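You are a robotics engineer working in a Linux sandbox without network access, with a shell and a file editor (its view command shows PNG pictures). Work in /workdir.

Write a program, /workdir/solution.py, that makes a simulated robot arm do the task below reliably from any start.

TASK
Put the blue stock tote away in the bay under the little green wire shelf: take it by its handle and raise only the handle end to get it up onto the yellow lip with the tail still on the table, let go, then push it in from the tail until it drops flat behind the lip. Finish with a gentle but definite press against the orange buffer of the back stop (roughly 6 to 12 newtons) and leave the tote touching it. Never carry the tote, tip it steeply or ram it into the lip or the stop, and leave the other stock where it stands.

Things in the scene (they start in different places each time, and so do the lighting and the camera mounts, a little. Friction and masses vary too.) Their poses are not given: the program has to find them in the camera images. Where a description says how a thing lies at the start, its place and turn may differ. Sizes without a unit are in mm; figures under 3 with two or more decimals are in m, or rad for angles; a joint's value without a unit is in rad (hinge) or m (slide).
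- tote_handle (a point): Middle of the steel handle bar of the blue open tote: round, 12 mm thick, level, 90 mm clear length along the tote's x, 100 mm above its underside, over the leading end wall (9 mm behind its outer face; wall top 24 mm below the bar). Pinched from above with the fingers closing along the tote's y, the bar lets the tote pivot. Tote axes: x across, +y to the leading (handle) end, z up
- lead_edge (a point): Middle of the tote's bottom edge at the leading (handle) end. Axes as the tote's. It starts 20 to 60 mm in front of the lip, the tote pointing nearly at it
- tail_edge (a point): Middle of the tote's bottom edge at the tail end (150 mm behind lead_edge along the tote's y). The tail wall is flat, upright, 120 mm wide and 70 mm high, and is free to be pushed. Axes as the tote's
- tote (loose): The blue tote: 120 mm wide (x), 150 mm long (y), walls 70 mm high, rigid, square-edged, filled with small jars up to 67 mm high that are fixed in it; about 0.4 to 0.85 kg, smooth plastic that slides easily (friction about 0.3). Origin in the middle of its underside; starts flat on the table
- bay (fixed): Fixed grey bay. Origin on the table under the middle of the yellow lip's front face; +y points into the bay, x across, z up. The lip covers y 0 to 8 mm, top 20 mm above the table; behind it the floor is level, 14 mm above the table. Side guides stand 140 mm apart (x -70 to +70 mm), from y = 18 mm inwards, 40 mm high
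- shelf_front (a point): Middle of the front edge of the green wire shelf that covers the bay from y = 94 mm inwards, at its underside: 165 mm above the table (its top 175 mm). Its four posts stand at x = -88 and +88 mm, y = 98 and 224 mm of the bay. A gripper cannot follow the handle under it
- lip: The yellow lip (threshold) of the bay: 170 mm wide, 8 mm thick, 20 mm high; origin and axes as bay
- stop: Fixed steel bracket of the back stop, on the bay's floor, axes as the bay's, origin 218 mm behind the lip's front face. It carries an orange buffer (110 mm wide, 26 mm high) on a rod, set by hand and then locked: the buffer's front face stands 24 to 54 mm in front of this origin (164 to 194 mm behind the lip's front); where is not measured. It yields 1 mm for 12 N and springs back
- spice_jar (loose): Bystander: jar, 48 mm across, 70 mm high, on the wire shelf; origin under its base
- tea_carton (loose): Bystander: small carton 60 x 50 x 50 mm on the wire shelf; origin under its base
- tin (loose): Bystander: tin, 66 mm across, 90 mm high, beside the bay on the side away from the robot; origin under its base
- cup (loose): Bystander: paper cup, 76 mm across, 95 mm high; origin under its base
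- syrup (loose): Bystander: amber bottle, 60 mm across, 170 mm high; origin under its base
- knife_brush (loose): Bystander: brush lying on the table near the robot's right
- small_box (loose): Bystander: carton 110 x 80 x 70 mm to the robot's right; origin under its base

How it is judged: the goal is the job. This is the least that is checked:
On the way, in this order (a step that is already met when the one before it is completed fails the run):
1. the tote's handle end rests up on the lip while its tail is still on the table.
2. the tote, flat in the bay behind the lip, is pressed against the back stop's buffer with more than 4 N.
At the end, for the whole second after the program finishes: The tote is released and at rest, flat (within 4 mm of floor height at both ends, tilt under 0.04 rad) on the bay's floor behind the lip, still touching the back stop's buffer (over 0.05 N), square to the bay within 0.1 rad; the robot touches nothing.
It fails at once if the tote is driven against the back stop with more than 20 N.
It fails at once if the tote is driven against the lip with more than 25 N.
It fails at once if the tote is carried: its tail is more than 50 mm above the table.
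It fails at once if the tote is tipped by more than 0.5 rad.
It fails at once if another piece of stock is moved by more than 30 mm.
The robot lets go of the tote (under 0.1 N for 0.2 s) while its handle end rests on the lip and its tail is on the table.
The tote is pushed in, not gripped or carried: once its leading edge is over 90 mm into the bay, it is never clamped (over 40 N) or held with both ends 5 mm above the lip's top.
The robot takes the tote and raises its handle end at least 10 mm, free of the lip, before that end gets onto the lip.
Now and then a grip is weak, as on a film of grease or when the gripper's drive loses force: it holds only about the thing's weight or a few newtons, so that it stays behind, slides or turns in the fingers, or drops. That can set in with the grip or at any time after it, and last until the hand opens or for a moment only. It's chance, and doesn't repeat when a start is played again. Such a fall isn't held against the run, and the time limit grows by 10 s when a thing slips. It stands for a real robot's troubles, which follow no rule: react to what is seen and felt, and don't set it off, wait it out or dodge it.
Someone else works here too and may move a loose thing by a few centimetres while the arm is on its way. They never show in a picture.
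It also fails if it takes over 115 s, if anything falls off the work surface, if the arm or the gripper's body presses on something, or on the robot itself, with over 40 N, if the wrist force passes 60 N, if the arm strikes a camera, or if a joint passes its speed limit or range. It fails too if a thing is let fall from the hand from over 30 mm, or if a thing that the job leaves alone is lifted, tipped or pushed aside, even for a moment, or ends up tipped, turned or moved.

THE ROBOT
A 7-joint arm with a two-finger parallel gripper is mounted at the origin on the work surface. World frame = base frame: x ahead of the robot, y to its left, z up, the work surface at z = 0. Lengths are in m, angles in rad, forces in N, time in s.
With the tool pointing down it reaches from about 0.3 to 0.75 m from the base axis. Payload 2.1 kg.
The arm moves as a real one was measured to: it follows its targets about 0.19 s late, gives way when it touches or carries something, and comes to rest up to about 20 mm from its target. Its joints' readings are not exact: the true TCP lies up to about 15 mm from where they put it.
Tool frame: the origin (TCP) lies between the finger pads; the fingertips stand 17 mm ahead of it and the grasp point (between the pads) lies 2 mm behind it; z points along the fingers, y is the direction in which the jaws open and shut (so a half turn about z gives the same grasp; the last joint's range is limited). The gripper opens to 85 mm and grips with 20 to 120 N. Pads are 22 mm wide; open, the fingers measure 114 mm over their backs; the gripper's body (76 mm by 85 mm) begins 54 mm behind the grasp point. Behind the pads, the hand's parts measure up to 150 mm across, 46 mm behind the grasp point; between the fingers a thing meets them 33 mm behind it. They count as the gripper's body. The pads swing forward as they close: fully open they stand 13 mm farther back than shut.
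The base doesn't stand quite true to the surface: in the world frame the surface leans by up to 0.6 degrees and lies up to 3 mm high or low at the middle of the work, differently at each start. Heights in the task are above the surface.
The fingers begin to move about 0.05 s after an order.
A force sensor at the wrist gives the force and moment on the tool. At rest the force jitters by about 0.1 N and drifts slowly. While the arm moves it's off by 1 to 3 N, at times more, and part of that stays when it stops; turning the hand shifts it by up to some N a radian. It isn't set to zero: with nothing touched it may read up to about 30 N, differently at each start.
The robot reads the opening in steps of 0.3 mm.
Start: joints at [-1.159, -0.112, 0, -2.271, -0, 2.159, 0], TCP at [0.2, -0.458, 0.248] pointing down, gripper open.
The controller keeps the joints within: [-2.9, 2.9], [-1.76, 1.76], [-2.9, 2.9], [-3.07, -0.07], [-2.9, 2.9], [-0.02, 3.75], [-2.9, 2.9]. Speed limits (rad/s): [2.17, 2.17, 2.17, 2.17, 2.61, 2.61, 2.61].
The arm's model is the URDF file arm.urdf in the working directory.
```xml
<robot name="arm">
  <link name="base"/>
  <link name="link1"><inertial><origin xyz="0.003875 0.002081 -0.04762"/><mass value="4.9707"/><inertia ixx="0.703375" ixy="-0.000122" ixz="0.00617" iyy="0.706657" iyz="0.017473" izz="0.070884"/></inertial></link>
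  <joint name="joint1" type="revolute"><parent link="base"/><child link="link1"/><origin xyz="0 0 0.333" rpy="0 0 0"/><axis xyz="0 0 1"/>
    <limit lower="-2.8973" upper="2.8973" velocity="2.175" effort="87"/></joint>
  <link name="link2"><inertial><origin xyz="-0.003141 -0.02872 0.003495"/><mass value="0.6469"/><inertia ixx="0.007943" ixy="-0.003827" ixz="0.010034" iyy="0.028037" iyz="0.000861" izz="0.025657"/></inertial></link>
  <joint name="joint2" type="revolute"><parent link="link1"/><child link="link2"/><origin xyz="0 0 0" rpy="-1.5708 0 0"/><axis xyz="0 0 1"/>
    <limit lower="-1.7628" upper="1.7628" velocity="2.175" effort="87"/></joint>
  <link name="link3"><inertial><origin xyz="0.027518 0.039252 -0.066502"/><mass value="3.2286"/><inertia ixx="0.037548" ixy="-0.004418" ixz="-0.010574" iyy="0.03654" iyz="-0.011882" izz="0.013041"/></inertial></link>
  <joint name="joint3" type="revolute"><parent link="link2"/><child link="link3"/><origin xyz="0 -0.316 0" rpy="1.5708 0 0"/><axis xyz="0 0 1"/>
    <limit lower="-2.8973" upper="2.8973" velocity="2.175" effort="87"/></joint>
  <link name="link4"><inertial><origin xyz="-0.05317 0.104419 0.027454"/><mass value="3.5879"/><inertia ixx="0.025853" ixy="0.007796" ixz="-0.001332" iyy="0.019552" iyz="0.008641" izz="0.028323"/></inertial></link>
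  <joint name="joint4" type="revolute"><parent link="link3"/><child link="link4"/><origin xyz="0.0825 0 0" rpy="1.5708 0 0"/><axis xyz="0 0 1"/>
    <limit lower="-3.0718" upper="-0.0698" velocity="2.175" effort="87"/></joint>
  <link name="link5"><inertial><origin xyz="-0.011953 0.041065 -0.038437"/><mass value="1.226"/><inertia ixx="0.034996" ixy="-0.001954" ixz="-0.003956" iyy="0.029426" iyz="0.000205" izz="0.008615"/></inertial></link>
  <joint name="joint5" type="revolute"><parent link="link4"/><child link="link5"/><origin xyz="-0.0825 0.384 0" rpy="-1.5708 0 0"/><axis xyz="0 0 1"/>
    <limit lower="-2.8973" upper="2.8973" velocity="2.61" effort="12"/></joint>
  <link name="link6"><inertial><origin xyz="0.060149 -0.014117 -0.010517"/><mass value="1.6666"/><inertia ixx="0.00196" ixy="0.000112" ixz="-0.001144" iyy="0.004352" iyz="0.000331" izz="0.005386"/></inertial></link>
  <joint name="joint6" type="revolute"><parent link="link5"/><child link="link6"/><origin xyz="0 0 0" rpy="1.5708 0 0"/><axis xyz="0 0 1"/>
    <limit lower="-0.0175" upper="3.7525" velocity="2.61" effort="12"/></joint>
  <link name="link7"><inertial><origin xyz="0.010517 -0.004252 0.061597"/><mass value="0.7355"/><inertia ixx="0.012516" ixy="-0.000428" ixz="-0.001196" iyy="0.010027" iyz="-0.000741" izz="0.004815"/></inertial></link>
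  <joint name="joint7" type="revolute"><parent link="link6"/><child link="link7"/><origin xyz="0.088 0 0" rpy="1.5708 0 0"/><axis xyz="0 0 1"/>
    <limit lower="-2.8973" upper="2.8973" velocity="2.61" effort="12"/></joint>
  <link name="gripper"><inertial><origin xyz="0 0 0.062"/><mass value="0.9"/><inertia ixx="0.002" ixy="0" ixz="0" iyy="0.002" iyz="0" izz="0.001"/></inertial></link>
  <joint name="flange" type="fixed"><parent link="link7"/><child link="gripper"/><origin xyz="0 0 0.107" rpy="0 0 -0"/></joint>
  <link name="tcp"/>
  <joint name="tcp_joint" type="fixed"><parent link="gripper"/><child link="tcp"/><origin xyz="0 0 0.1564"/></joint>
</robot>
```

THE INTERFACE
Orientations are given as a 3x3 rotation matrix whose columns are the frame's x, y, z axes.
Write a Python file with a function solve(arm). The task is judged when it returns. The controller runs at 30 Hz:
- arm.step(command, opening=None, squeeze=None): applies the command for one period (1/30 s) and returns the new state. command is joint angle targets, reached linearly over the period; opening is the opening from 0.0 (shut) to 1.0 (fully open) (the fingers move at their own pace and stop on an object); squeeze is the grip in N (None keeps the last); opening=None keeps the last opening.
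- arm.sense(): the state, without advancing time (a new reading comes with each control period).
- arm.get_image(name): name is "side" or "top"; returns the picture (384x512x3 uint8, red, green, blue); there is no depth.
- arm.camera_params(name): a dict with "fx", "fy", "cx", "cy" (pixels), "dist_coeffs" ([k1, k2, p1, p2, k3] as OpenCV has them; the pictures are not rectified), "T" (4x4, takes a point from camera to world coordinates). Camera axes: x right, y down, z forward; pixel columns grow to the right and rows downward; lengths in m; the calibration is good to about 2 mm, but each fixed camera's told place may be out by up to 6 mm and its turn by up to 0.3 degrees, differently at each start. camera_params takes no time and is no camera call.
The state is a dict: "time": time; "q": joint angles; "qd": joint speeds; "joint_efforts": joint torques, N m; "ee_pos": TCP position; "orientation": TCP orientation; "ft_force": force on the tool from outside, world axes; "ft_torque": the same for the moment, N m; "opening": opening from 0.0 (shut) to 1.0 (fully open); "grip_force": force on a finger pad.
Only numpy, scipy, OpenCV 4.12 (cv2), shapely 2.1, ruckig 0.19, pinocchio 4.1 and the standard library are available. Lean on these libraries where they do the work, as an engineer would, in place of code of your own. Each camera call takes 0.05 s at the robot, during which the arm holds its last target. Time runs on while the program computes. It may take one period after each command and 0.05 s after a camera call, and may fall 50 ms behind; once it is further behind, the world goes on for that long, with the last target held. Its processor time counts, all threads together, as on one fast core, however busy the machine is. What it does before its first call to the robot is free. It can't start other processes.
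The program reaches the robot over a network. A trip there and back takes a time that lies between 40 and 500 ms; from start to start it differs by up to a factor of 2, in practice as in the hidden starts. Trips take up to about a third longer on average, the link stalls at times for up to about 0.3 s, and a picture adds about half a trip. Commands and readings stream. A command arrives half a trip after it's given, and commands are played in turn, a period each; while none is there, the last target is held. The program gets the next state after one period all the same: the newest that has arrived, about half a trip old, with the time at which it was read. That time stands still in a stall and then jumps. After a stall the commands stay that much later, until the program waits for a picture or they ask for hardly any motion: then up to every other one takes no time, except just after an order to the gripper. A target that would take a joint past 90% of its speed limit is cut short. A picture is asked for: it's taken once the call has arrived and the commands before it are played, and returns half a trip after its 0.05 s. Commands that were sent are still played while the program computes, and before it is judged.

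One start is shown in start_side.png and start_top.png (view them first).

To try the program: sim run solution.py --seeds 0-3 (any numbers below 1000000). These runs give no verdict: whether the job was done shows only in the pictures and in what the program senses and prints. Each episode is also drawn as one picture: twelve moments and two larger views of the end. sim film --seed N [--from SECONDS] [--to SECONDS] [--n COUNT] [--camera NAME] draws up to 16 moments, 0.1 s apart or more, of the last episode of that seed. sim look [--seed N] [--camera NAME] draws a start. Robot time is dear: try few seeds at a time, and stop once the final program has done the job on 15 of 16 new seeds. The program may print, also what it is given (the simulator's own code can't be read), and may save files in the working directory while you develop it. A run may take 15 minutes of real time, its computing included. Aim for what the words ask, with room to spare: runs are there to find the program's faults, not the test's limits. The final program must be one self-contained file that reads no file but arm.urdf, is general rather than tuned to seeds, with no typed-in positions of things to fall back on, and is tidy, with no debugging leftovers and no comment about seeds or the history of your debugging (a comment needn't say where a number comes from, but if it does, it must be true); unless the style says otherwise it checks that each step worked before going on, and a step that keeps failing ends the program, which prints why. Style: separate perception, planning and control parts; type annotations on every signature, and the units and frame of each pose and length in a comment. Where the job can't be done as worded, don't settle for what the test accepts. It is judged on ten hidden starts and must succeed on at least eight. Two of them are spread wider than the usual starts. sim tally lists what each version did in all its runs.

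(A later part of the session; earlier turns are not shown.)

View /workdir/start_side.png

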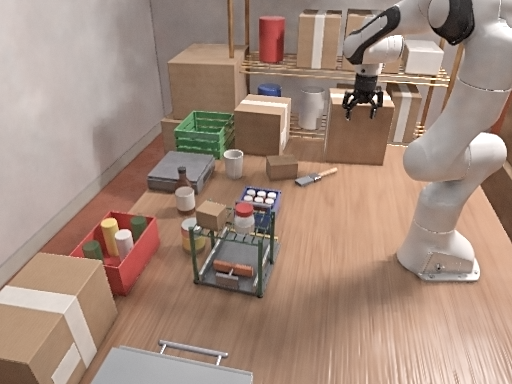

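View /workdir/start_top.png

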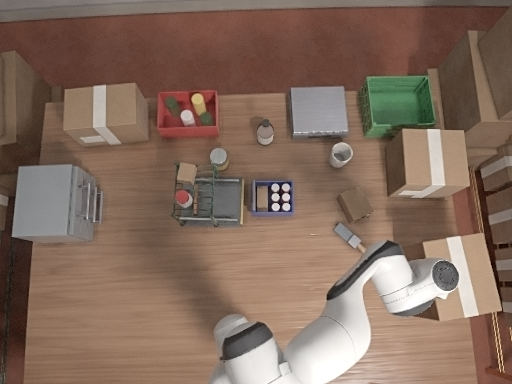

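```bash
cd /workdir; cat > solution.py <<'E'
"""Stow the blue tote: raise its handle end onto the lip, let go, push it home from the tail.

Units are m, rad, N and s throughout; image coordinates are pixels (column, row).
Frames:
  base   the robot's own frame, as its joint readings have it.
  scene  the world as the top camera has it, with the table at z = 0. It differs from the base
         frame by a small shift that is measured at each start.
  bay    on the table under the middle of the lip's front face; +y into the bay, z up.
  tail   the middle of the tote's bottom edge at the tail; +y to the handle end, z up.
  tool   the TCP; z along the fingers, y the direction in which the jaws move.
"""
from __future__ import annotations

from collections import deque
from dataclasses import dataclass
from itertools import product
from typing import Any, Callable, Iterator, Sequence

import cv2
import numpy as np
import pinocchio as pin
import ruckig
from scipy.ndimage import map_coordinates
from scipy.optimize import least_squares, minimize
from scipy.spatial.transform import Rotation, Slerp
from scipy.special import expit

Array = np.ndarray
Pose = pin.SE3
Guard = Callable[[], bool]

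PERIOD = 1 / 30  # s
UP = np.array([0.0, 0.0, 1.0])

# The tote (m, tail frame).
TOTE_WIDTH, TOTE_LENGTH, TOTE_HEIGHT = 0.120, 0.150, 0.070
HANDLE = np.array([0.0, 0.141, 0.100])
LIDS_MIDDLE = np.array([0.0, 0.044, 0.067])
LID_GRID = np.array(list(product((-0.036, 0.0, 0.036), (-0.019, 0.019))))  # about LIDS_MIDDLE
LID_RADIUS = 0.0145

# The bay (m, bay frame).
LIP_WIDTH, LIP_THICKNESS, LIP_HEIGHT = 0.170, 0.008, 0.020
FLOOR_HEIGHT = 0.014
BUFFER_Y_RANGE = (0.164, 0.194)

# The hand (m, tool frame).
JAW_SPAN = 0.085
SHUT_TIP_Z = 0.017
GRASP_POINT = np.array([0.0, 0.0, -0.002])


class StepFailed(Exception):
    """A step did not work; the message says why."""


def make_pose(position: Sequence[float] | Array, yaw: float = 0.0, pitch: float = 0.0) -> Pose:
    """Pose at position (m, parent frame), turned by yaw about z, then by pitch about its x (rad)."""
    return Pose(Rotation.from_euler("ZX", [yaw, pitch]).as_matrix(), np.array(position, float))


def yaw_of(pose: Pose) -> float:
    """Turn (rad) of the pose's x axis about its parent frame's z."""
    return float(np.arctan2(pose.rotation[1, 0], pose.rotation[0, 0]))


def transform(pose: Pose, points: Array) -> Array:
    """Points (..., 3; m) from the pose's own frame into its parent frame."""
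    return points @ pose.rotation.T + pose.translation


def shifted(pose: Pose, shift: Array) -> Pose:
    """The pose moved by shift (m, parent frame)."""
    return Pose(pose.rotation, pose.translation + shift)


# ----------------------------------------------------------------------------------------------
# Perception
# ----------------------------------------------------------------------------------------------

class Camera:
    """A fixed camera. shift (px) lines its pictures up with the scene frame."""

    def __init__(self, params: dict[str, Any]) -> None:
        self.matrix = np.array([[params["fx"], 0, params["cx"]],
                                [0, params["fy"], params["cy"]], [0, 0, 1]])
        self.distortion = np.array(params["dist_coeffs"], float)
        self.pose = Pose(np.array(params["T"], float))  # camera in the scene frame
        self.shift = np.zeros(2)

    def project(self, points: Array) -> Array:
        """Pixels (..., 2) of points (..., 3; m, scene frame)."""
        local = transform(self.pose.inverse(), points.reshape(-1, 3))
        pixels, _ = cv2.projectPoints(local, np.zeros(3), np.zeros(3), self.matrix, self.distortion)
        return pixels.reshape(*points.shape[:-1], 2) + self.shift

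    def back_project(self, pixels: Array, height: float) -> Array:
        """Points (n, 3; m, scene frame) where the pixels' rays meet the level plane at height (m)."""
        plain = cv2.undistortPoints((pixels - self.shift).reshape(-1, 1, 2), self.matrix, self.distortion)
        rays = cv2.convertPointsToHomogeneous(plain)[:, 0] @ self.pose.rotation.T
        return self.pose.translation + rays * (height - self.pose.translation[2]) / rays[:, 2:]


@dataclass(frozen=True)
class Pattern:
    """A flat feature: the values expected at a grid of points (m, the feature's own frame)."""
    points: Array
    values: Array


GRID_STEP = 0.002  # m


def plane_grid(half_x: float, half_y: float) -> Array:
    """Grid of points (rows along y, columns along x; m) on z = 0, centred on the origin."""
    nx, ny = round(half_x / GRID_STEP), round(half_y / GRID_STEP)
    y, x = np.mgrid[-ny:ny + 1, -nx:nx + 1] * GRID_STEP
    return np.dstack([x, y, np.zeros_like(x)])


def lids_pattern() -> Pattern:
    """The six bright jar lids, about LIDS_MIDDLE."""
    points = plane_grid(0.054, 0.038)
    distance = np.linalg.norm(points[:, :, None, :2] - LID_GRID, axis=-1).min(axis=-1)
    return Pattern(points, expit((LID_RADIUS - distance) / 0.001))


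def lip_pattern() -> Pattern:
    """The lip's yellow stripe, about its middle."""
    points = plane_grid(0.100, 0.014)
    inside = np.array([LIP_WIDTH, LIP_THICKNESS]) / 2 + 0.001 - np.abs(points[..., :2])
    return Pattern(points, expit(inside / 0.0015).prod(axis=-1))


def sample(channel: Array, pixels: Array) -> Array:
    """The channel's values at pixels (..., 2)."""
    return map_coordinates(channel, [pixels[..., 1], pixels[..., 0]], order=1, mode="nearest")


def likeness(channel: Array, pixels: Array, pattern: Pattern) -> float:
    """Correlation between the pattern and the channel at the pixels of the pattern's points."""
    seen = sample(channel, pixels).astype(np.float32)
    return float(cv2.matchTemplate(seen, pattern.values.astype(np.float32), cv2.TM_CCOEFF_NORMED)[0, 0])


def polish(cost: Callable[[Array], float], start: Array, steps: Sequence[float]) -> tuple[Array, float]:
    """Local minimum of cost near start, and the cost there."""
    simplex = start + np.vstack([np.zeros(len(steps)), np.diag(steps)])
    result = minimize(cost, start, method="Nelder-Mead",
                      options={"initial_simplex": simplex, "xatol": min(steps) / 20, "fatol": np.inf})
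    return result.x, float(result.fun)


def whiteness(image: Array) -> Array:
    return image.min(axis=-1)


def blue_mask(image: Array) -> Array:
    return image[..., 2] - image[..., :2].max(axis=-1) > 0.18 * (image.mean(axis=-1) + 10)


def yellowness(image: Array, wood: Array) -> Array:
    """Linear colour index: zero for greys and for the table's colour, positive for yellow."""
    red, green, blue = np.moveaxis(image, -1, 0)
    slope = (wood[1] - wood[2]) / (wood[0] - wood[2])
    return np.minimum(green - blue - slope * (red - blue), 0.7 * (red - blue)).clip(min=0)


def table_colour(image: Array, camera: Camera, tote: Pose) -> Array:
    """Median colour around the tote (tail frame in the scene)."""
    pixels = camera.project(transform(tote, plane_grid(0.25, 0.25)[::8, ::8]))
    return np.array([np.median(sample(image[..., k], pixels)) for k in range(3)])


def find_pattern(channel: Array, camera: Camera, pattern: Pattern, near: Array, reach: float,
                 yaws: Array) -> tuple[Pose, float]:
    """Pose (scene frame) and likeness of a level pattern within reach (m) of near (m, scene frame)."""
    window = plane_grid(*(pattern.points[-1, -1, :2] + reach))
    rows, columns = window.shape[:2]
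    square = plane_grid(*[np.linalg.norm(window[0, 0])] * 2)
    plan_view = sample(channel, camera.project(square + near)).astype(np.float32)
    candidates = []
    for yaw in yaws:
        cells = transform(make_pose(-square[0, 0], yaw), window)[..., :2] / GRID_STEP
        turned = cv2.remap(plan_view, cells.astype(np.float32), None, cv2.INTER_LINEAR)
        scores = cv2.matchTemplate(turned, pattern.values.astype(np.float32), cv2.TM_CCOEFF)
        _, score, _, corner = cv2.minMaxLoc(scores)
        middle = window[corner[1], corner[0]] - pattern.points[0, 0]
        candidates.append((score, *transform(make_pose(near, yaw), middle)[:2], yaw))

    def placed(x_y_yaw: Array) -> Pose:
        return make_pose([*x_y_yaw[:2], near[2]], x_y_yaw[2])

    def cost(x_y_yaw: Array) -> float:
        return -likeness(channel, camera.project(transform(placed(x_y_yaw), pattern.points)), pattern)

    best, lowest = polish(cost, np.array(max(candidates)[1:]), [0.002, 0.002, 0.03])
    return placed(best), -lowest


def find_lids(image: Array, camera: Camera) -> Pose:
    """Pose (scene frame) of the tote's lids in the top picture, taking the tote to stand flat."""
    mask = cv2.morphologyEx(blue_mask(image).astype(np.uint8), cv2.MORPH_CLOSE, np.ones((5, 5)))
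    count, labels, stats, _ = cv2.connectedComponentsWithStats(mask)
    for label in sorted(range(1, count), key=stats[:, cv2.CC_STAT_AREA].item, reverse=True)[:3]:
        points = camera.back_project(np.argwhere(labels == label)[:, ::-1], LIDS_MIDDLE[2])
        middle, _, degrees = cv2.minAreaRect(points[:, :2].astype(np.float32))
        near = np.array([*middle, LIDS_MIDDLE[2]])
        yaws = np.radians(degrees) + np.arange(0, np.pi, np.pi / 24)
        lids, score = find_pattern(whiteness(image), camera, lids_pattern(), near, 0.05, yaws)
        if score > 0.7:
            handle_ahead = lids.actInv(near)[1] > 0  # the jars fill the tail half
            return lids if handle_ahead else lids * make_pose([0, 0, 0], np.pi)
    raise StepFailed("the tote is not to be seen in the top picture")


def tote_under(lids: Pose, camera: Camera, pitch: float = 0.0) -> Pose:
    """Tail frame (in the scene) of a tote raised by pitch (rad) whose lids look like these to camera."""
    lever = transform(make_pose([0, 0, 0], yaw_of(lids), pitch), LIDS_MIDDLE)
    middle = camera.back_project(camera.project(lids.translation), lever[2])[0]
    return make_pose(middle - lever, yaw_of(lids), pitch)


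def find_bay(image: Array, camera: Camera, tote: Pose) -> Pose:
    """Bay frame (in the scene), from the lip ahead of the tote (tail frame in the scene)."""
    seen_height = 0.8 * LIP_HEIGHT  # m; the lip's sides show as well as its top
    near = transform(tote, np.array([0.0, TOTE_LENGTH + 0.04, seen_height]))
    channel = yellowness(image, table_colour(image, camera, tote))
    lip, score = find_pattern(channel, camera, lip_pattern(), near, 0.07,
                              yaw_of(tote) + np.linspace(-0.6, 0.6, 25))
    if score < 0.6:
        raise StepFailed("the lip is not to be seen in the top picture")
    return lip * make_pose([0.0, -LIP_THICKNESS / 2, -seen_height])


def lid_pixels(camera: Camera, tote: Pose) -> Array:
    """Pixels of the lid pattern's points for the tote (tail frame in the scene)."""
    return camera.project(transform(tote, lids_pattern().points + LIDS_MIDDLE))


def lids_shift(image: Array, camera: Camera, tote: Pose) -> tuple[Array, float]:
    """How far (px) the lids lie from where tote (tail frame in the scene) puts them, and their likeness."""
    channel, pattern, pixels = whiteness(image), lids_pattern(), lid_pixels(camera, tote)

    def cost(shift: Array) -> float:
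        return -likeness(channel, pixels + shift, pattern)

    start = min(np.array(list(product(np.arange(-8.0, 9.0), repeat=2))), key=cost)
    shift, lowest = polish(cost, start, [0.5, 0.5])
    return shift, -lowest


def pitch_on_lip(tail_y: float) -> float:
    """Pitch (rad) of a tote that leans on the lip with its tail on the table at tail_y (m, bay frame)."""
    return float(np.arctan2(LIP_HEIGHT, -tail_y))


def lead_edge(tote: Pose, bay: Pose) -> Array:
    """Middle of the leading bottom edge (m, bay frame); tote and bay are poses in the scene."""
    return transform(bay.inverse() * tote, np.array([0.0, TOTE_LENGTH, 0.0]))


def find_tote(top_image: Array, top: Camera, side_image: Array, side: Camera, bay: Pose) -> Pose:
    """Tail frame (in the scene) of the tote, which stands on the table or leans on the lip."""
    lids = find_lids(top_image, top)
    flat = leaning = tote_under(lids, top)
    for _ in range(3):
        leaning = tote_under(lids, top, pitch_on_lip(bay.actInv(leaning.translation)[1]))
    if lead_edge(leaning, bay)[1] < -0.004:
        return flat
    if lead_edge(flat, bay)[1] > 0.004:
        return leaning
    scores = [likeness(whiteness(side_image), lid_pixels(side, tote), lids_pattern())
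              for tote in (flat, leaning)]
    return flat if scores[0] > scores[1] else leaning


def box_corners(xs: Sequence[float], ys: Sequence[float], zs: Sequence[float]) -> Array:
    """Corners (m) of the box with these limits, in the limits' frame."""
    return np.array(list(product(xs, ys, zs)))


def silhouette(camera: Camera, pose: Pose, parts: Sequence[Array], shape: Sequence[int]) -> Array:
    """Share of each pixel covered by convex parts (m, own frame) of a thing at pose (scene frame)."""
    zoom = 6
    canvas = np.zeros((shape[0] * zoom, shape[1] * zoom), np.uint8)
    for part in parts:
        corners = (camera.project(transform(pose, part)) + 0.5) * zoom - 0.5
        cv2.fillConvexPoly(canvas, cv2.convexHull(corners.round().astype(np.int32)), 255)
    return cv2.resize(canvas, (shape[1], shape[0]), interpolation=cv2.INTER_AREA).astype(np.float32) / 255


def tote_is_at(image: Array, camera: Camera, tote: Pose) -> bool:
    """Whether the blue around the tote (tail frame in the scene) keeps within its outline."""
    sides = (-TOTE_WIDTH / 2, TOTE_WIDTH / 2)
    parts = [box_corners(sides, (0, TOTE_LENGTH), (0, TOTE_HEIGHT)),
             box_corners(sides, (HANDLE[1] - 0.009, TOTE_LENGTH), (0, HANDLE[2] + 0.006))]
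    outside = (silhouette(camera, tote, parts, image.shape) < 0.5).astype(np.uint8)
    distance = cv2.distanceTransform(outside, cv2.DIST_L2, 3)[blue_mask(image)]  # px
    within, stray = np.sum(distance == 0), np.sum((distance > 2.5) & (distance < 20))
    return bool(within > 100 and stray < 20)


def open_hand_parts() -> list[Array]:
    """Convex parts (m, tool frame) of the fully open hand."""
    angles = np.linspace(0, 2 * np.pi, 16, endpoint=False)
    wrist = np.array([(0.0375 * np.cos(a), 0.0375 * np.sin(a), z) for a in angles for z in (-0.156, -0.100)])
    palm = np.vstack([box_corners((-0.030, 0.030), (-0.025, 0.025), (-0.100, -0.075)),
                      box_corners((-0.018, 0.018), (-0.041, 0.041), (-0.095, -0.080)),
                      box_corners((-0.016, 0.016), (-0.020, 0.020), (-0.100, -0.050))])
    links = [(0.010, [(0.035, -0.093), (0.068, -0.092), (0.068, -0.078), (0.035, -0.080)]),
             (0.013, [(0.058, -0.092), (0.069, -0.092), (0.075, -0.038), (0.061, -0.038)]),
             (0.019, [(0.018, -0.056), (0.028, -0.064), (0.053, -0.038), (0.044, -0.031)]),
             (0.013, [(0.043, -0.043), (0.074, -0.044), (0.073, -0.036), (0.055, -0.029), (0.043, -0.030)]),
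             (0.011, [(0.043, -0.033), (0.057, -0.033), (0.054, 0.004), (0.043, 0.004)])]  # half x, outline (y, z)
    return [wrist, palm] + [np.array([(x, side * y, z) for x in (-half, half) for y, z in outline])
                            for half, outline in links for side in (-1, 1)]


def find_hand(image: Array, empty: Array, camera: Camera, tool: Pose) -> Array:
    """TCP position (m, scene frame) of the open hand near tool (scene frame), at tool's height.

    The grey hand blots out the warm colours that the picture without it, empty, shows.
    """
    pixel = camera.project(tool.translation)
    middle = camera.project(transform(tool, np.array([0.0, 0.0, -0.04]))).round()
    window = middle + np.dstack(np.meshgrid(np.arange(-42, 43), np.arange(-28, 33)))
    now, before = (sample(picture[..., 0] - picture[..., 2], window) for picture in (image, empty))
    cover = silhouette(camera, tool, open_hand_parts(), image.shape)

    def cost(shift: Array) -> float:
        expected = before * (1 - sample(cover, window - shift))
        return -float(np.corrcoef(expected.ravel(), now.ravel())[0, 1])

    start = min(np.array(list(product(np.arange(-14.0, 15.0, 2.0), repeat=2))), key=cost)
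    shift, lowest = polish(cost, start, [1.0, 1.0])
    if -lowest < 0.7:
        raise StepFailed("the hand is not to be seen in the side picture")
    return camera.back_project(pixel + shift, tool.translation[2])[0]


def clutter(image: Array, camera: Camera, wood: Array, spot: Array) -> float:
    """Share of a hand-sized patch around spot (m, scene frame) that lacks the table's hue."""
    pixels = camera.project(spot + plane_grid(0.07, 0.06)[::2, ::2])
    colours = np.dstack([sample(image[..., k], pixels) for k in range(3)]) + 1
    hue_error = np.linalg.norm(colours / colours.sum(axis=-1, keepdims=True) - wood / wood.sum(), axis=-1)
    return float(np.mean((hue_error > 0.05) | (yellowness(colours, wood) > 0.035 * colours.mean(axis=-1))))


# ----------------------------------------------------------------------------------------------
# Planning (all poses taken and returned are in the scene frame; a tote's pose is its tail frame)
# ----------------------------------------------------------------------------------------------

TRAVEL_HEIGHT = 0.19  # m, TCP above the table
LIFT_PITCH = 0.24  # rad; puts the leading edge 36 mm above the table
EXTRA_HAND_PITCH = 0.05  # rad; the pads' friction on the bar then keeps the tail down
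REST_LEAD_Y = 0.024  # m, bay frame: where the leading edge is set down, just between the guides
PUSH_PITCH = 0.45  # rad; the hand leans back, clear of the shelf and of the tilted tote's rim
PUSH_OPENING = 0.7  # two fingertips apart keep the tote from turning
PUSH_POINT = np.array([-0.011, 0.0, 0.012])  # m, tool frame: between the fingertips' leading edges
# Course of the push point (y, z; m, bay frame). It rises with the tail as the tote rocks over the lip.
PUSH_COURSE = ((-0.100, 0.043), (-0.058, 0.060), (-0.045, 0.060), (-0.018, 0.054), (-0.002, 0.054))


def hand_down(position: Sequence[float] | Array, yaw: float = 0.0) -> Pose:
    """Tool pointing down at position (m); with yaw (rad) zero the jaws move along the parent's y."""
    return make_pose(position, yaw, np.pi)


def touch_spots(tote: Pose) -> list[Array]:
    """Points (m) on the table, on the robot's side of the tote, where the hand has room; best first."""
    towards_robot = np.sign(tote.actInv(np.zeros(3))[0])
    beside = ((0.165, 0.08), (0.165, 0.02), (0.15, -0.05), (0.11, -0.085), (0.05, -0.09))  # m, tail frame
    spots = [transform(tote, np.array([towards_robot * x, y, 0.0])) for x, y in beside]
    return [spot for spot in spots if np.linalg.norm(spot) > 0.33] or spots[-1:]


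def grasp_pose(tote: Pose, extra_pitch: float = 0.0) -> Pose:
    """Tool pose that pinches the handle, leaning extra_pitch (rad) towards the tail."""
    return tote * make_pose(HANDLE, pitch=np.pi + extra_pitch) * make_pose(-GRASP_POINT)


def above(tool: Pose) -> Pose:
    """The tool pose at travel height."""
    return shifted(tool, UP * (TRAVEL_HEIGHT - tool.translation[2]))


def tote_course(tote: Pose, bay: Pose) -> tuple[Pose, Pose, Pose, Pose]:
    """The tote raised, lined up with the bay, over the lip and resting on it; the tail stays down."""
    tail = bay.actInv(tote.translation)
    rest_y = REST_LEAD_Y - TOTE_LENGTH * np.cos(pitch_on_lip(REST_LEAD_Y - TOTE_LENGTH))
    clear_y = -TOTE_LENGTH - 0.008  # m, bay frame: tail place at which the tote is short of the lip
    backing = 0.005 if tail[1] > clear_y else 0.0  # m
    raised = make_pose(tote.translation - backing * bay.rotation[:, 1], yaw_of(tote), LIFT_PITCH)
    return (raised, bay * make_pose([0, clear_y, 0], pitch=LIFT_PITCH),
            bay * make_pose([0, rest_y, 0], pitch=LIFT_PITCH),
            bay * make_pose([0, rest_y, 0], pitch=pitch_on_lip(rest_y)))


def ready_to_push(tote: Pose, bay: Pose) -> bool:
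    """Whether the tote lies well up on the lip and will pass between the guides."""
    x, y, z = lead_edge(tote, bay)
    return bool(z > LIP_HEIGHT / 2 and y > 0.012 and abs(x) < (0.012 if y > 0.021 else 0.007)
                and abs(yaw_of(bay.inverse() * tote)) < 0.1)


def push_pose(bay: Pose, point: Sequence[float]) -> Pose:
    """Tool pose that puts the push point at point (m, bay frame), the jaws across the bay."""
    return bay * make_pose(point, pitch=PUSH_PITCH) * hand_down([0, 0, 0], -np.pi / 2) * make_pose(-PUSH_POINT)


def lookout_pose(tote: Pose, bay: Pose) -> Pose:
    """Tool pose above and behind the tail, from which the arm hides the tote from neither camera."""
    x, y, _ = bay.actInv(tote.translation)
    return above(push_pose(bay, (x, y - 0.07, 0.0)))


def push_path(tote: Pose, bay: Pose) -> list[Pose]:
    """Tool poses from a little behind the leaning tote's tail wall until its tail is over the lip."""
    height = PUSH_COURSE[0][1]
    x, y, _ = transform(bay.inverse() * tote, height * UP)
    course = [(y - 0.018, height)] + [knot for knot in PUSH_COURSE if knot[0] > y]
    return [push_pose(bay, (x * min(knot_y / y, 1.0), knot_y, z)) for knot_y, z in course]


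def timed_path(poses: Sequence[Pose], speed: float) -> Iterator[Pose]:
    """One pose per control period along the poses, jerk-limited, at up to speed (m/s)."""
    turn_radius = 0.2  # m of path that a turn of one radian counts as
    positions = np.array([pose.translation for pose in poses])
    rotations = Rotation.from_matrix([pose.rotation for pose in poses])
    lengths = np.maximum(np.linalg.norm(np.diff(positions, axis=0), axis=1),
                         turn_radius * (rotations[:-1].inv() * rotations[1:]).magnitude())
    knots = np.r_[0.0, np.cumsum(lengths + 1e-6)]
    request, profile = ruckig.InputParameter(1), ruckig.Trajectory(1)
    request.target_position, request.max_velocity = [knots[-1]], [speed]
    request.max_acceleration, request.max_jerk = [3 * speed], [15 * speed]
    ruckig.Ruckig(1).calculate(request, profile)
    slerp = Slerp(knots, rotations)
    for time in np.arange(PERIOD, profile.duration + PERIOD, PERIOD):
        along = np.clip(profile.at_time(time)[0][0], 0.0, knots[-1])
        yield Pose(slerp(along).as_matrix(), np.array([np.interp(along, knots, axis) for axis in positions.T]))


# ----------------------------------------------------------------------------------------------
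# Control
# ----------------------------------------------------------------------------------------------

# The arm acts like springs at the joints and at the flange that pull against dry friction.
JOINT_STIFFNESS = np.diag([40.0, 30.0, 50.0, 25.0, 35.0, 25.0, 10.0])  # N m/rad
FLANGE_STIFFNESS = np.diag([400.0] * 3 + [15.0] * 3)  # N/m, N m/rad
FRICTION = np.array([0.95, 0.95, 0.8, 1.0, 0.88, 0.7, 0.54])  # N m
TORQUE_BIAS = np.array([-0.3, -1.4, 0.15, 0.65, 0.0, -0.15, 0.0])  # N m
TRIM_GAIN = 0.9  # 1/s
TRIM_LIMIT = np.array([0.02] * 3 + [0.06] * 3)  # m, rad


class Controller:
    """Moves the tool in the scene frame, with friction feed-forward and a slow integral trim."""

    def __init__(self, arm: Any) -> None:
        self.model = pin.buildModelFromUrdf("arm.urdf")
        self.data = self.model.createData()
        self.tcp, self.flange = self.model.getFrameId("tcp"), self.model.getFrameId("gripper")
        self.arm = arm
        self.state = arm.sense()
        self.joints = np.array(self.state["q"])  # rad; they put the tool at self.target
        self.offset = np.zeros(3)  # m: scene position minus base position
        self.target = self.tool  # scene frame
        self.recent_targets = deque([self.target] * 27, maxlen=27)
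        self.recent_forces = deque([self.state["ft_force"]], maxlen=30)  # N, base axes
        self.direction = np.zeros(7)  # which way each joint last turned, -1 to 1
        self.trim = np.zeros(6)  # m and rad, base axes
        self.stale_periods = 0

    @property
    def tool(self) -> Pose:
        """Measured tool pose (scene frame)."""
        return Pose(np.array(self.state["orientation"]), self.state["ee_pos"] + self.offset)

    @property
    def jaw_gap(self) -> float:
        """Distance (m) between the pads."""
        return self.state["opening"] * JAW_SPAN

    def force(self, periods: int = 3) -> Array:
        """Mean of the last wrist force readings (N, base axes, not zeroed)."""
        return np.mean(list(self.recent_forces)[-periods:], axis=0)

    def correct_position(self, error: Array) -> None:
        """Take note that the tool really is error (m, scene frame) away from where it was thought."""
        self.offset = self.offset + error
        self.target = shifted(self.target, error)
        self.recent_targets.extend([shifted(pose, error) for pose in self.recent_targets])

    def _jacobian(self, frame: int) -> Array:
        return pin.computeFrameJacobian(self.model, self.data, self.joints, frame, pin.LOCAL_WORLD_ALIGNED)

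    @staticmethod
    def _error(wanted: Pose, actual: Pose) -> Array:
        """Shift (m) and turn (rad) from actual to wanted, in their common frame."""
        return np.r_[wanted.translation - actual.translation, pin.log3(wanted.rotation @ actual.rotation.T)]

    def _solve_joints(self) -> None:
        """Bring self.joints to self.target; the spare freedom keeps the elbow up."""
        previous = self.joints
        for _ in range(3):
            jacobian = self._jacobian(self.tcp)
            reached = pin.updateFramePlacement(self.model, self.data, self.tcp)
            error = self._error(shifted(self.target, -self.offset), reached)
            elbow = -np.eye(7)[2] * self.joints[2] * np.linalg.norm(error)
            self.joints = self.joints + elbow + np.linalg.pinv(jacobian) @ (error - jacobian @ elbow)
        if np.any(self.joints < self.model.lowerPositionLimit + 0.06) \
                or np.any(self.joints > self.model.upperPositionLimit - 0.06):
            raise StepFailed("the pose is out of the arm's reach")
        self.direction = np.clip(self.direction + (self.joints - previous) / 0.001, -1, 1)

    def _update_trim(self, yielding: Array | None) -> None:
        """Integrate the error to the nearest of the targets that the arm can have had time to reach."""
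        tool, weights = self.tool, np.array([1, 1, 1, 0.1, 0.1, 0.1])
        errors = np.array([self._error(pose, tool) for pose in list(self.recent_targets)[:-9]])
        moving_fast = np.linalg.norm((errors[-1] - errors[0]) * weights) > 0.035
        if self.stale_periods > 2 or moving_fast:
            return
        error = errors[np.linalg.norm(errors * weights, axis=1).argmin()]
        if yielding is not None:
            error[:3] -= yielding * (yielding @ error[:3])
        self.trim = np.clip(self.trim + TRIM_GAIN * PERIOD * error, -TRIM_LIMIT, TRIM_LIMIT)

    def step(self, target: Pose, yielding: Array | None = None, opening: float | None = None,
             squeeze: float | None = None) -> None:
        """One period towards target (scene frame). Along yielding (unit vector) the arm stays a spring."""
        self.target = target
        self.recent_targets.append(target)
        self._solve_joints()
        self._update_trim(yielding)
        flange = self._jacobian(self.flange)
        stiffness = JOINT_STIFFNESS + flange.T @ FLANGE_STIFFNESS @ flange
        command = (self.joints + np.linalg.solve(stiffness, TORQUE_BIAS + FRICTION * self.direction)
                   + np.linalg.pinv(self._jacobian(self.tcp)) @ self.trim)
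        state = self.arm.step(command, opening, squeeze)
        self.stale_periods = self.stale_periods + 1 if state["time"] == self.state["time"] else 0
        self.state = state
        self.recent_forces.append(state["ft_force"])

    def move(self, poses: Sequence[Pose], speed: float, guard: Guard | None = None,
             yielding: Array | None = None) -> bool:
        """Go through poses (scene frame) at speed (m/s). True if guard stopped the arm on the way."""
        for pose in timed_path([self.target, *poses], speed):
            self.step(pose, yielding)
            while guard is not None and self.stale_periods > 2:
                self.step(pose, yielding)
            if self._stopped_by(guard):
                return True
        return False

    def hold(self, duration: float, guard: Guard | None = None, yielding: Array | None = None) -> bool:
        """Keep the target for duration (s). True if guard stopped the arm."""
        for _ in range(round(duration / PERIOD)):
            self.step(self.target, yielding)
            if self._stopped_by(guard):
                return True
        return False

    def settle(self, tolerance: float = 0.002, guard: Guard | None = None) -> bool:
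        """Wait, up to 2 s, until the tool is within tolerance (m) of the target. True if guard stopped it."""
        for _ in range(10):
            if self.hold(0.2, guard):
                return True
            if np.linalg.norm(self.target.translation - self.tool.translation) < tolerance:
                break
        return False

    def _stopped_by(self, guard: Guard | None) -> bool:
        """If guard fires, take the target back to where the tool is, which takes the load off."""
        if guard is None or not guard():
            return False
        self.move([Pose(self.target.rotation, self.tool.translation)], 0.5)
        return True

    def set_jaws(self, opening: float, duration: float, squeeze: float | None = None,
                 yielding: Array | None = None) -> None:
        """Ramp the opening (0 shut, 1 open) over duration (s) and wait until the fingers stand still."""
        for value in np.linspace(np.clip(self.state["opening"], 0, 1), opening, round(duration / PERIOD)):
            self.step(self.target, yielding, float(value), squeeze)
        self.hold(0.2, yielding=yielding)
        for _ in range(10):
            gap = self.jaw_gap
            self.hold(0.2, yielding=yielding)
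            if abs(self.jaw_gap - gap) < 0.0005 and self.stale_periods < 2:
                break


# ----------------------------------------------------------------------------------------------
# The job, step by step
# ----------------------------------------------------------------------------------------------

TRAVEL_SPEED = 0.25  # m/s
SQUEEZE = 30.0  # N
PRESS_FORCE = 9.0  # N on the buffer
ATTEMPTS = 4


class Job:
    """Runs the steps and checks each of them."""

    bay: Pose  # bay frame in the scene
    tote: Pose  # tail frame in the scene, as last known

    def __init__(self, arm: Any) -> None:
        self.control = Controller(arm)
        self.arm = arm
        self.top, self.side = Camera(arm.camera_params("top")), Camera(arm.camera_params("side"))

    def picture(self, name: str) -> Array:
        return self.arm.get_image(name).astype(np.float32)

    def run(self) -> None:
        spot, empty = self.persist(self.survey)
        self.feel_table(spot)
        self.sight_hand(empty)
        self.persist(self.put_on_lip)
        free_force = self.push_over_lip()
        self.press_home(free_force)

    @staticmethod
    def persist(step: Callable[[], Any]) -> Any:
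        """The step's result; it is tried up to ATTEMPTS times."""
        for _ in range(ATTEMPTS - 1):
            try:
                return step()
            except StepFailed as failure:
                print(f"Trying again: {failure}.")
        return step()

    def survey(self) -> tuple[Array, Array]:
        """Find the tote and the bay. Returns a bare spot of table (m, scene frame) and the side picture."""
        top_image, side_image = self.picture("top"), self.picture("side")
        self.tote = tote_under(find_lids(top_image, self.top), self.top)
        self.bay = find_bay(top_image, self.top, self.tote)
        shift, score = lids_shift(side_image, self.side, self.tote)
        again = tote_under(find_lids(self.picture("top"), self.top), self.top)
        if score < 0.35 or np.linalg.norm(again.translation - self.tote.translation) > 0.003:
            raise StepFailed("the pictures do not agree on where the tote is")
        self.side.shift = shift
        wood = table_colour(top_image, self.top, self.tote)
        spots = touch_spots(self.tote)
        shares = [max(clutter(top_image, self.top, wood, spot), 0.02) for spot in spots]
        return spots[int(np.argmin(shares))], side_image

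    def feel_table(self, spot: Array) -> None:
        """Touch the table at spot (m, scene frame) with shut fingers to learn the tool's true height."""
        control = self.control
        sight = spot - self.side.pose.translation
        start = hand_down(spot + UP * (SHUT_TIP_Z + 0.028), float(np.arctan2(sight[1], sight[0])))
        control.step(control.target, opening=0.0, squeeze=SQUEEZE)
        control.move([above(start)], TRAVEL_SPEED)
        control.move([start], 0.15)
        control.settle(0.003)
        free = control.force(6)

        def touching() -> bool:
            return control.force()[2] - free[2] > 3.0

        if not control.move([shifted(start, -0.065 * UP)], 0.012, touching, UP):
            raise StepFailed("the fingers did not find the table")
        control.correct_position(UP * (SHUT_TIP_Z - control.target.translation[2]))

    def sight_hand(self, empty: Array) -> None:
        """Show the open hand to the side camera to learn the tool's true place over the table."""
        control = self.control
        control.move([shifted(control.target, 0.11 * UP)], 0.15)
        control.set_jaws(1.0, 0.4)
        control.settle()

        def position_error() -> Array:
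            image = self.picture("side")
            control.hold(PERIOD)
            return find_hand(image, empty, self.side, control.tool) - control.tool.translation

        control.correct_position(self.persist(position_error))

    def look_again(self) -> None:
        """Take the empty hand out of the cameras' way and find the tote afresh."""
        control = self.control
        control.move([above(control.target)], 0.12)
        lookout = lookout_pose(self.tote, self.bay)
        stations = (shifted(lookout, -0.05 * k * self.bay.rotation[:, 1]) for k in range(ATTEMPTS))

        def look() -> Pose:
            control.move([next(stations)], TRAVEL_SPEED)
            return find_tote(self.picture("top"), self.top, self.picture("side"), self.side, self.bay)

        self.tote = self.persist(look)

    def put_on_lip(self) -> None:
        """Take the handle, set that end on the lip, let go and see how the tote lies."""
        reason = "the tote does not lie squarely on the lip"
        try:
            free_force = self.take_handle()
            self.swing_onto_lip(free_force)
        except StepFailed as failure:
            reason = str(failure)
        self.look_again()
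        if not ready_to_push(self.tote, self.bay):
            raise StepFailed(reason)

    def holding_bar(self) -> bool:
        return 0.008 < self.control.jaw_gap < 0.018

    def take_handle(self) -> Array:
        """Pinch the handle. Returns the force reading (N, base axes) of the empty hand."""
        control, grasp = self.control, grasp_pose(self.tote)
        control.step(control.target, opening=0.8)
        control.move([above(control.target)], TRAVEL_SPEED)
        control.move([above(grasp)], TRAVEL_SPEED)
        control.settle(0.004)
        image = self.picture("side")
        shift, _ = lids_shift(image, self.side, self.tote)
        if np.linalg.norm(shift) > 1.2 or not tote_is_at(image, self.side, self.tote):
            raise StepFailed("the tote has been moved")
        control.hold(0.1)
        free = control.force()

        def bumped() -> bool:
            return np.linalg.norm(control.force() - free) > 5.0

        if control.move([grasp], 0.045, bumped) or control.settle(0.0015, bumped):
            raise StepFailed("the fingers met something on the way to the handle")
        free = control.force(6)
        if not tote_is_at(self.picture("side"), self.side, self.tote):
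            raise StepFailed("the tote has been moved")
        control.set_jaws(0.0, 1.0, SQUEEZE)
        if not self.holding_bar():
            control.set_jaws(0.6, 0.4)
            raise StepFailed("the fingers missed the handle")
        return free

    def swing_onto_lip(self, free: Array) -> None:
        """Raise the handle end, draw it over the lip and set it down. free: empty-hand force reading (N)."""
        control = self.control
        raised, lined_up, over, resting = tote_course(self.tote, self.bay)

        def trouble() -> bool:
            load = control.force() - free
            return not self.holding_bar() or np.linalg.norm(load[:2]) > 7.0 or abs(load[2]) > 12.0

        for tote, speed in ((raised, 0.03), (lined_up, 0.03), (over, 0.018)):
            stopped = control.move([grasp_pose(tote, EXTRA_HAND_PITCH)], speed, trouble) \
                or control.settle(0.0025, trouble)
            if stopped or not tote_is_at(self.picture("side"), self.side, tote):
                self.set_down(make_pose(self.tote.translation, yaw_of(self.tote)), free)
                raise StepFailed("the handle slipped, or the tote caught on something")
            self.tote = tote
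        self.set_down(resting, free)

    def set_down(self, tote: Pose, free: Array) -> None:
        """Lower the handle towards tote (tail frame in the scene) until it is borne, and let go."""
        control, goal = self.control, grasp_pose(tote, EXTRA_HAND_PITCH)

        def unloaded() -> bool:
            return not self.holding_bar() or control.force()[2] - free[2] > 1.5

        if not control.move([shifted(goal, 0.005 * UP)], 0.02, unloaded):
            control.move([shifted(goal, -0.02 * UP)], 0.01, unloaded, UP)
        if self.holding_bar():
            control.set_jaws(0.55, 0.7, yielding=UP)

    def push_point(self) -> Array:
        """Where the fingertips are (m, bay frame)."""
        return transform(self.bay.inverse() * self.control.tool, PUSH_POINT)

    def back_off(self) -> None:
        """Ease the load off the tail wall and take the fingers clear of it."""
        control, inward = self.control, self.bay.rotation[:, 1]
        lead = inward @ (control.target.translation - control.tool.translation)  # m
        control.move([shifted(control.target, -lead * inward)], 0.015, yielding=inward)
        control.move([shifted(control.target, -0.03 * inward)], 0.04, yielding=inward)

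    def push_over_lip(self) -> Array:
        """Push the tail up to the lip. Returns the force reading (N, base axes) of the free hand."""
        control, inward = self.control, self.bay.rotation[:, 1]
        start, *path = push_path(self.tote, self.bay)
        control.step(control.target, opening=PUSH_OPENING)
        control.hold(0.1)
        free = control.force()

        def bumped() -> bool:
            return np.linalg.norm(control.force() - free) > 6.0

        def jammed() -> bool:
            return np.linalg.norm(control.force() - free) > 12.0

        approach = shifted(start, 0.05 * UP - 0.015 * inward)
        if control.move([approach], 0.12, bumped) or control.move([start], 0.04, bumped) \
                or control.settle(guard=bumped):
            control.move([above(control.target)], 0.1)
            raise StepFailed("the fingers met something on the way to the tail")
        free = control.force(6)
        if control.move(path, 0.018, jammed, inward):
            self.back_off()
            raise StepFailed("the tote jammed on its way into the bay")
        return free

    def press_home(self, free: Array) -> None:
        """Creep on until the buffer bears PRESS_FORCE, check and let go. free: free-hand force reading (N)."""
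        control, inward = self.control, self.bay.rotation[:, 1]
        sliding = np.clip(inward @ (free - control.force(10)), 1.0, 3.0)  # N that the floor's friction takes
        press = 0.0
        for _ in range(round(25 / PERIOD)):
            press = inward @ (free - control.force()) - sliding
            if press > PRESS_FORCE - 0.7:
                break
            speed = min(0.007, 0.001 * (PRESS_FORCE + 1.0 - press)) if control.stale_periods < 3 else 0.0
            sink = 0.15 if press > 2.0 else 0.0  # a slight downward slant keeps the tail on the floor
            control.step(shifted(control.target, (inward - sink * UP) * speed * PERIOD), inward)
        control.hold(0.7, yielding=inward)
        press = inward @ (free - control.force(6)) - sliding
        tail_y = self.push_point()[1]
        stowed = self.bay * make_pose([0.0, tail_y, FLOOR_HEIGHT])
        image = self.picture("side")
        seen = any(tote_is_at(image, self.side, stowed * make_pose([x, 0, 0])) for x in (0.0, -0.007, 0.007))
        self.back_off()
        if not seen or not BUFFER_Y_RANGE[0] - 0.008 < tail_y + TOTE_LENGTH < BUFFER_Y_RANGE[1] + 0.012:
            raise StepFailed("the tote does not seem to stand at the buffer")
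        if not 6.0 <= press <= 12.0:
            raise StepFailed(f"the press on the buffer came out at {press:.1f} N")
        print(f"Tote stowed, its tail {1000 * tail_y:.0f} mm into the bay; pressed with about {press:.1f} N.")


def solve(arm: Any) -> None:
    cv2.setNumThreads(1)
    try:
        Job(arm).run()
    except StepFailed as failure:
        print(f"Giving up: {failure}.")
E
sed -i '/rows, columns = window.shape/d' solution.py
cat > dev/t1.py <<'E'
import sys,pickle,time; sys.path.insert(0,'.')
from solution import *
np.set_printoptions(precision=1,suppress=True,linewidth=200); cv2.setNumThreads(1)
T=[]
for i in range(12):
    d=pickle.load(open(f"dev/c{i}.pkl","rb")); top,side=Camera(d['top_p']),Camera(d['side_p']); si=d['side'].astype(np.float32)
    for k in('top','top2'):
        t0=time.process_time(); im=d[k].astype(np.float32); t=tote_under(find_lids(im,top),top); b=find_bay(im,top,t); side.shift=np.zeros(2); sh,sc=lids_shift(si,side,t); side.shift=sh
        w=table_colour(im,top,t)
        print(i,b.translation*1e3,round(yaw_of(b),3),lead_edge(t,b)*1e3,round(yaw_of(b.inverse()*t),3),sh,round(sc,2),[int(tote_is_at(si,side,t*make_pose(x))) for x in([0,0,0],[.02,0,0],[-.02,0,0],[0,.025,0],[0,-.025,0],[0,0,.015])],[round(clutter(im,top,w,s),2) for s in touch_spots(t)],round(likeness(whiteness(im),lid_pixels(top,t),lids_pattern()),2),round(time.process_time()-t0,2))
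    for cam,I in((top,im),(side,si)):
      c=cam.project(b.translation).astype(int)-[60,45]; Z=4; o=cv2.resize(I[c[1]:c[1]+90,c[0]:c[0]+120,::-1],None,fx=Z,fy=Z,interpolation=cv2.INTER_CUBIC).clip(0,255).astype(np.uint8)
      for P in (transform(b,box_corners((-.085,.085),(0,.008),(.02,))),transform(b,box_corners((-.07,.07),(.018,.06,.2),(.04,))),transform(b,box_corners((-.088,.088),(.098,.224),(.175,))),transform(t,box_corners((-.06,.06),(0,.15),(0,.07))),transform(t,HANDLE[None])):
        for u in (cam.project(P)-c+.5)*Z-.5: cv2.circle(o,tuple(u.round().astype(int)),2,(0,0,255),-1)
      T.append(o)
cv2.imwrite("dev/z.png",np.vstack([np.hstack(T[i:i+4]) for i in range(0,16,4)]))
E
python3 dev/t1.py
```

View /workdir/dev/z.png

```text
0 [518.5  22.3  -0. ] -0.247 [  3.7 -24.1   0. ] 0.057 [1.9 1.5] 0.82 [1, 0, 0, 0, 1, 1] [0.0, 0.0, 0.0, 0.03, 0.14] 0.98 0.4
0 [518.5  22.3  -0. ] -0.246 [  3.8 -24.    0. ] 0.056 [1.9 1.5] 0.82 [1, 0, 0, 0, 1, 1] [0.0, 0.0, 0.0, 0.03, 0.14] 0.98 0.39
1 [526.9  20.8  -0. ] 0.223 [ -5.6 -42.    0. ] -0.017 [-0.5 -1. ] 0.72 [1, 1, 0, 0, 1, 1] [0.0, 0.0, 0.0, 0.02, 0.0] 0.97 0.38
1 [526.9  20.8  -0. ] 0.222 [ -5.6 -42.1  -0. ] -0.017 [-0.5 -1. ] 0.72 [1, 1, 0, 0, 1, 1] [0.0, 0.0, 0.0, 0.02, 0.0] 0.97 0.36
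2 [562.1 -29.5  -0. ] 0.039 [ -8.2 -41.2   0. ] -0.077 [-0.1  0.3] 0.68 [1, 1, 1, 1, 1, 1] [0.0, 0.0, 0.15, 0.2, 0.03] 0.98 0.39
2 [561.8 -29.6  -0. ] 0.039 [ -7.9 -41.1   0. ] -0.077 [-0.1  0.3] 0.68 [1, 1, 1, 1, 1, 1] [0.0, 0.0, 0.15, 0.2, 0.03] 0.98 0.38
3 [553.3 138.3  -0. ] -0.204 [  9.1 -32.1   0. ] -0.109 [-0.5  2. ] 0.83 [1, 1, 0, 0, 0, 1] [0.0, 0.0, 0.0, 0.0, 0.0] 0.98 0.38
3 [553.4 138.2  -0. ] -0.204 [  9.  -32.1   0. ] -0.109 [-0.5  2. ] 0.83 [1, 1, 0, 0, 0, 1] [0.0, 0.0, 0.0, 0.0, 0.0] 0.98 0.38
4 [537.  -10.9  -0. ] -0.212 [  9.1 -43.   -0. ] -0.08 [-2.1  0.9] 0.89 [1, 0, 1, 1, 1, 1] [0.0, 0.0, 0.0, 0.06, 0.12] 0.98 0.37
4 [537.1 -10.9  -0. ] -0.211 [  8.9 -43.1   0. ] -0.082 [-2.1  0.9] 0.89 [1, 0, 1, 1, 1, 1] [0.0, 0.0, 0.0, 0.06, 0.12] 0.98 0.38
5 [496.4 151.6  -0. ] -0.179 [ 10.7 -42.3   0. ] -0.063 [-0.6  0.9] 0.84 [1, 0, 0, 0, 0, 1] [0.0, 0.0, 0.0] 0.97 0.37
5 [496.5 151.6  -0. ] -0.178 [ 10.5 -42.4   0. ] -0.065 [-0.6  0.9] 0.84 [1, 0, 0, 0, 0, 1] [0.0, 0.0, 0.0] 0.97 0.36
Traceback (most recent call last):
  File "/workdir/dev/t1.py", line 8, in <module>
    t0=time.process_time(); im=d[k].astype(np.float32); t=tote_under(find_lids(im,top),top); b=find_bay(im,top,t); side.shift=np.zeros(2); sh,sc=lids_shift(si,side,t); side.shift=sh
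                                                                                               ~~~~~~~~^^^^^^^^^^
  File "/workdir/solution.py", line 231, in find_bay
    raise StepFailed("the lip is not to be seen in the top picture")
solution.StepFailed: the lip is not to be seen in the top picture
```

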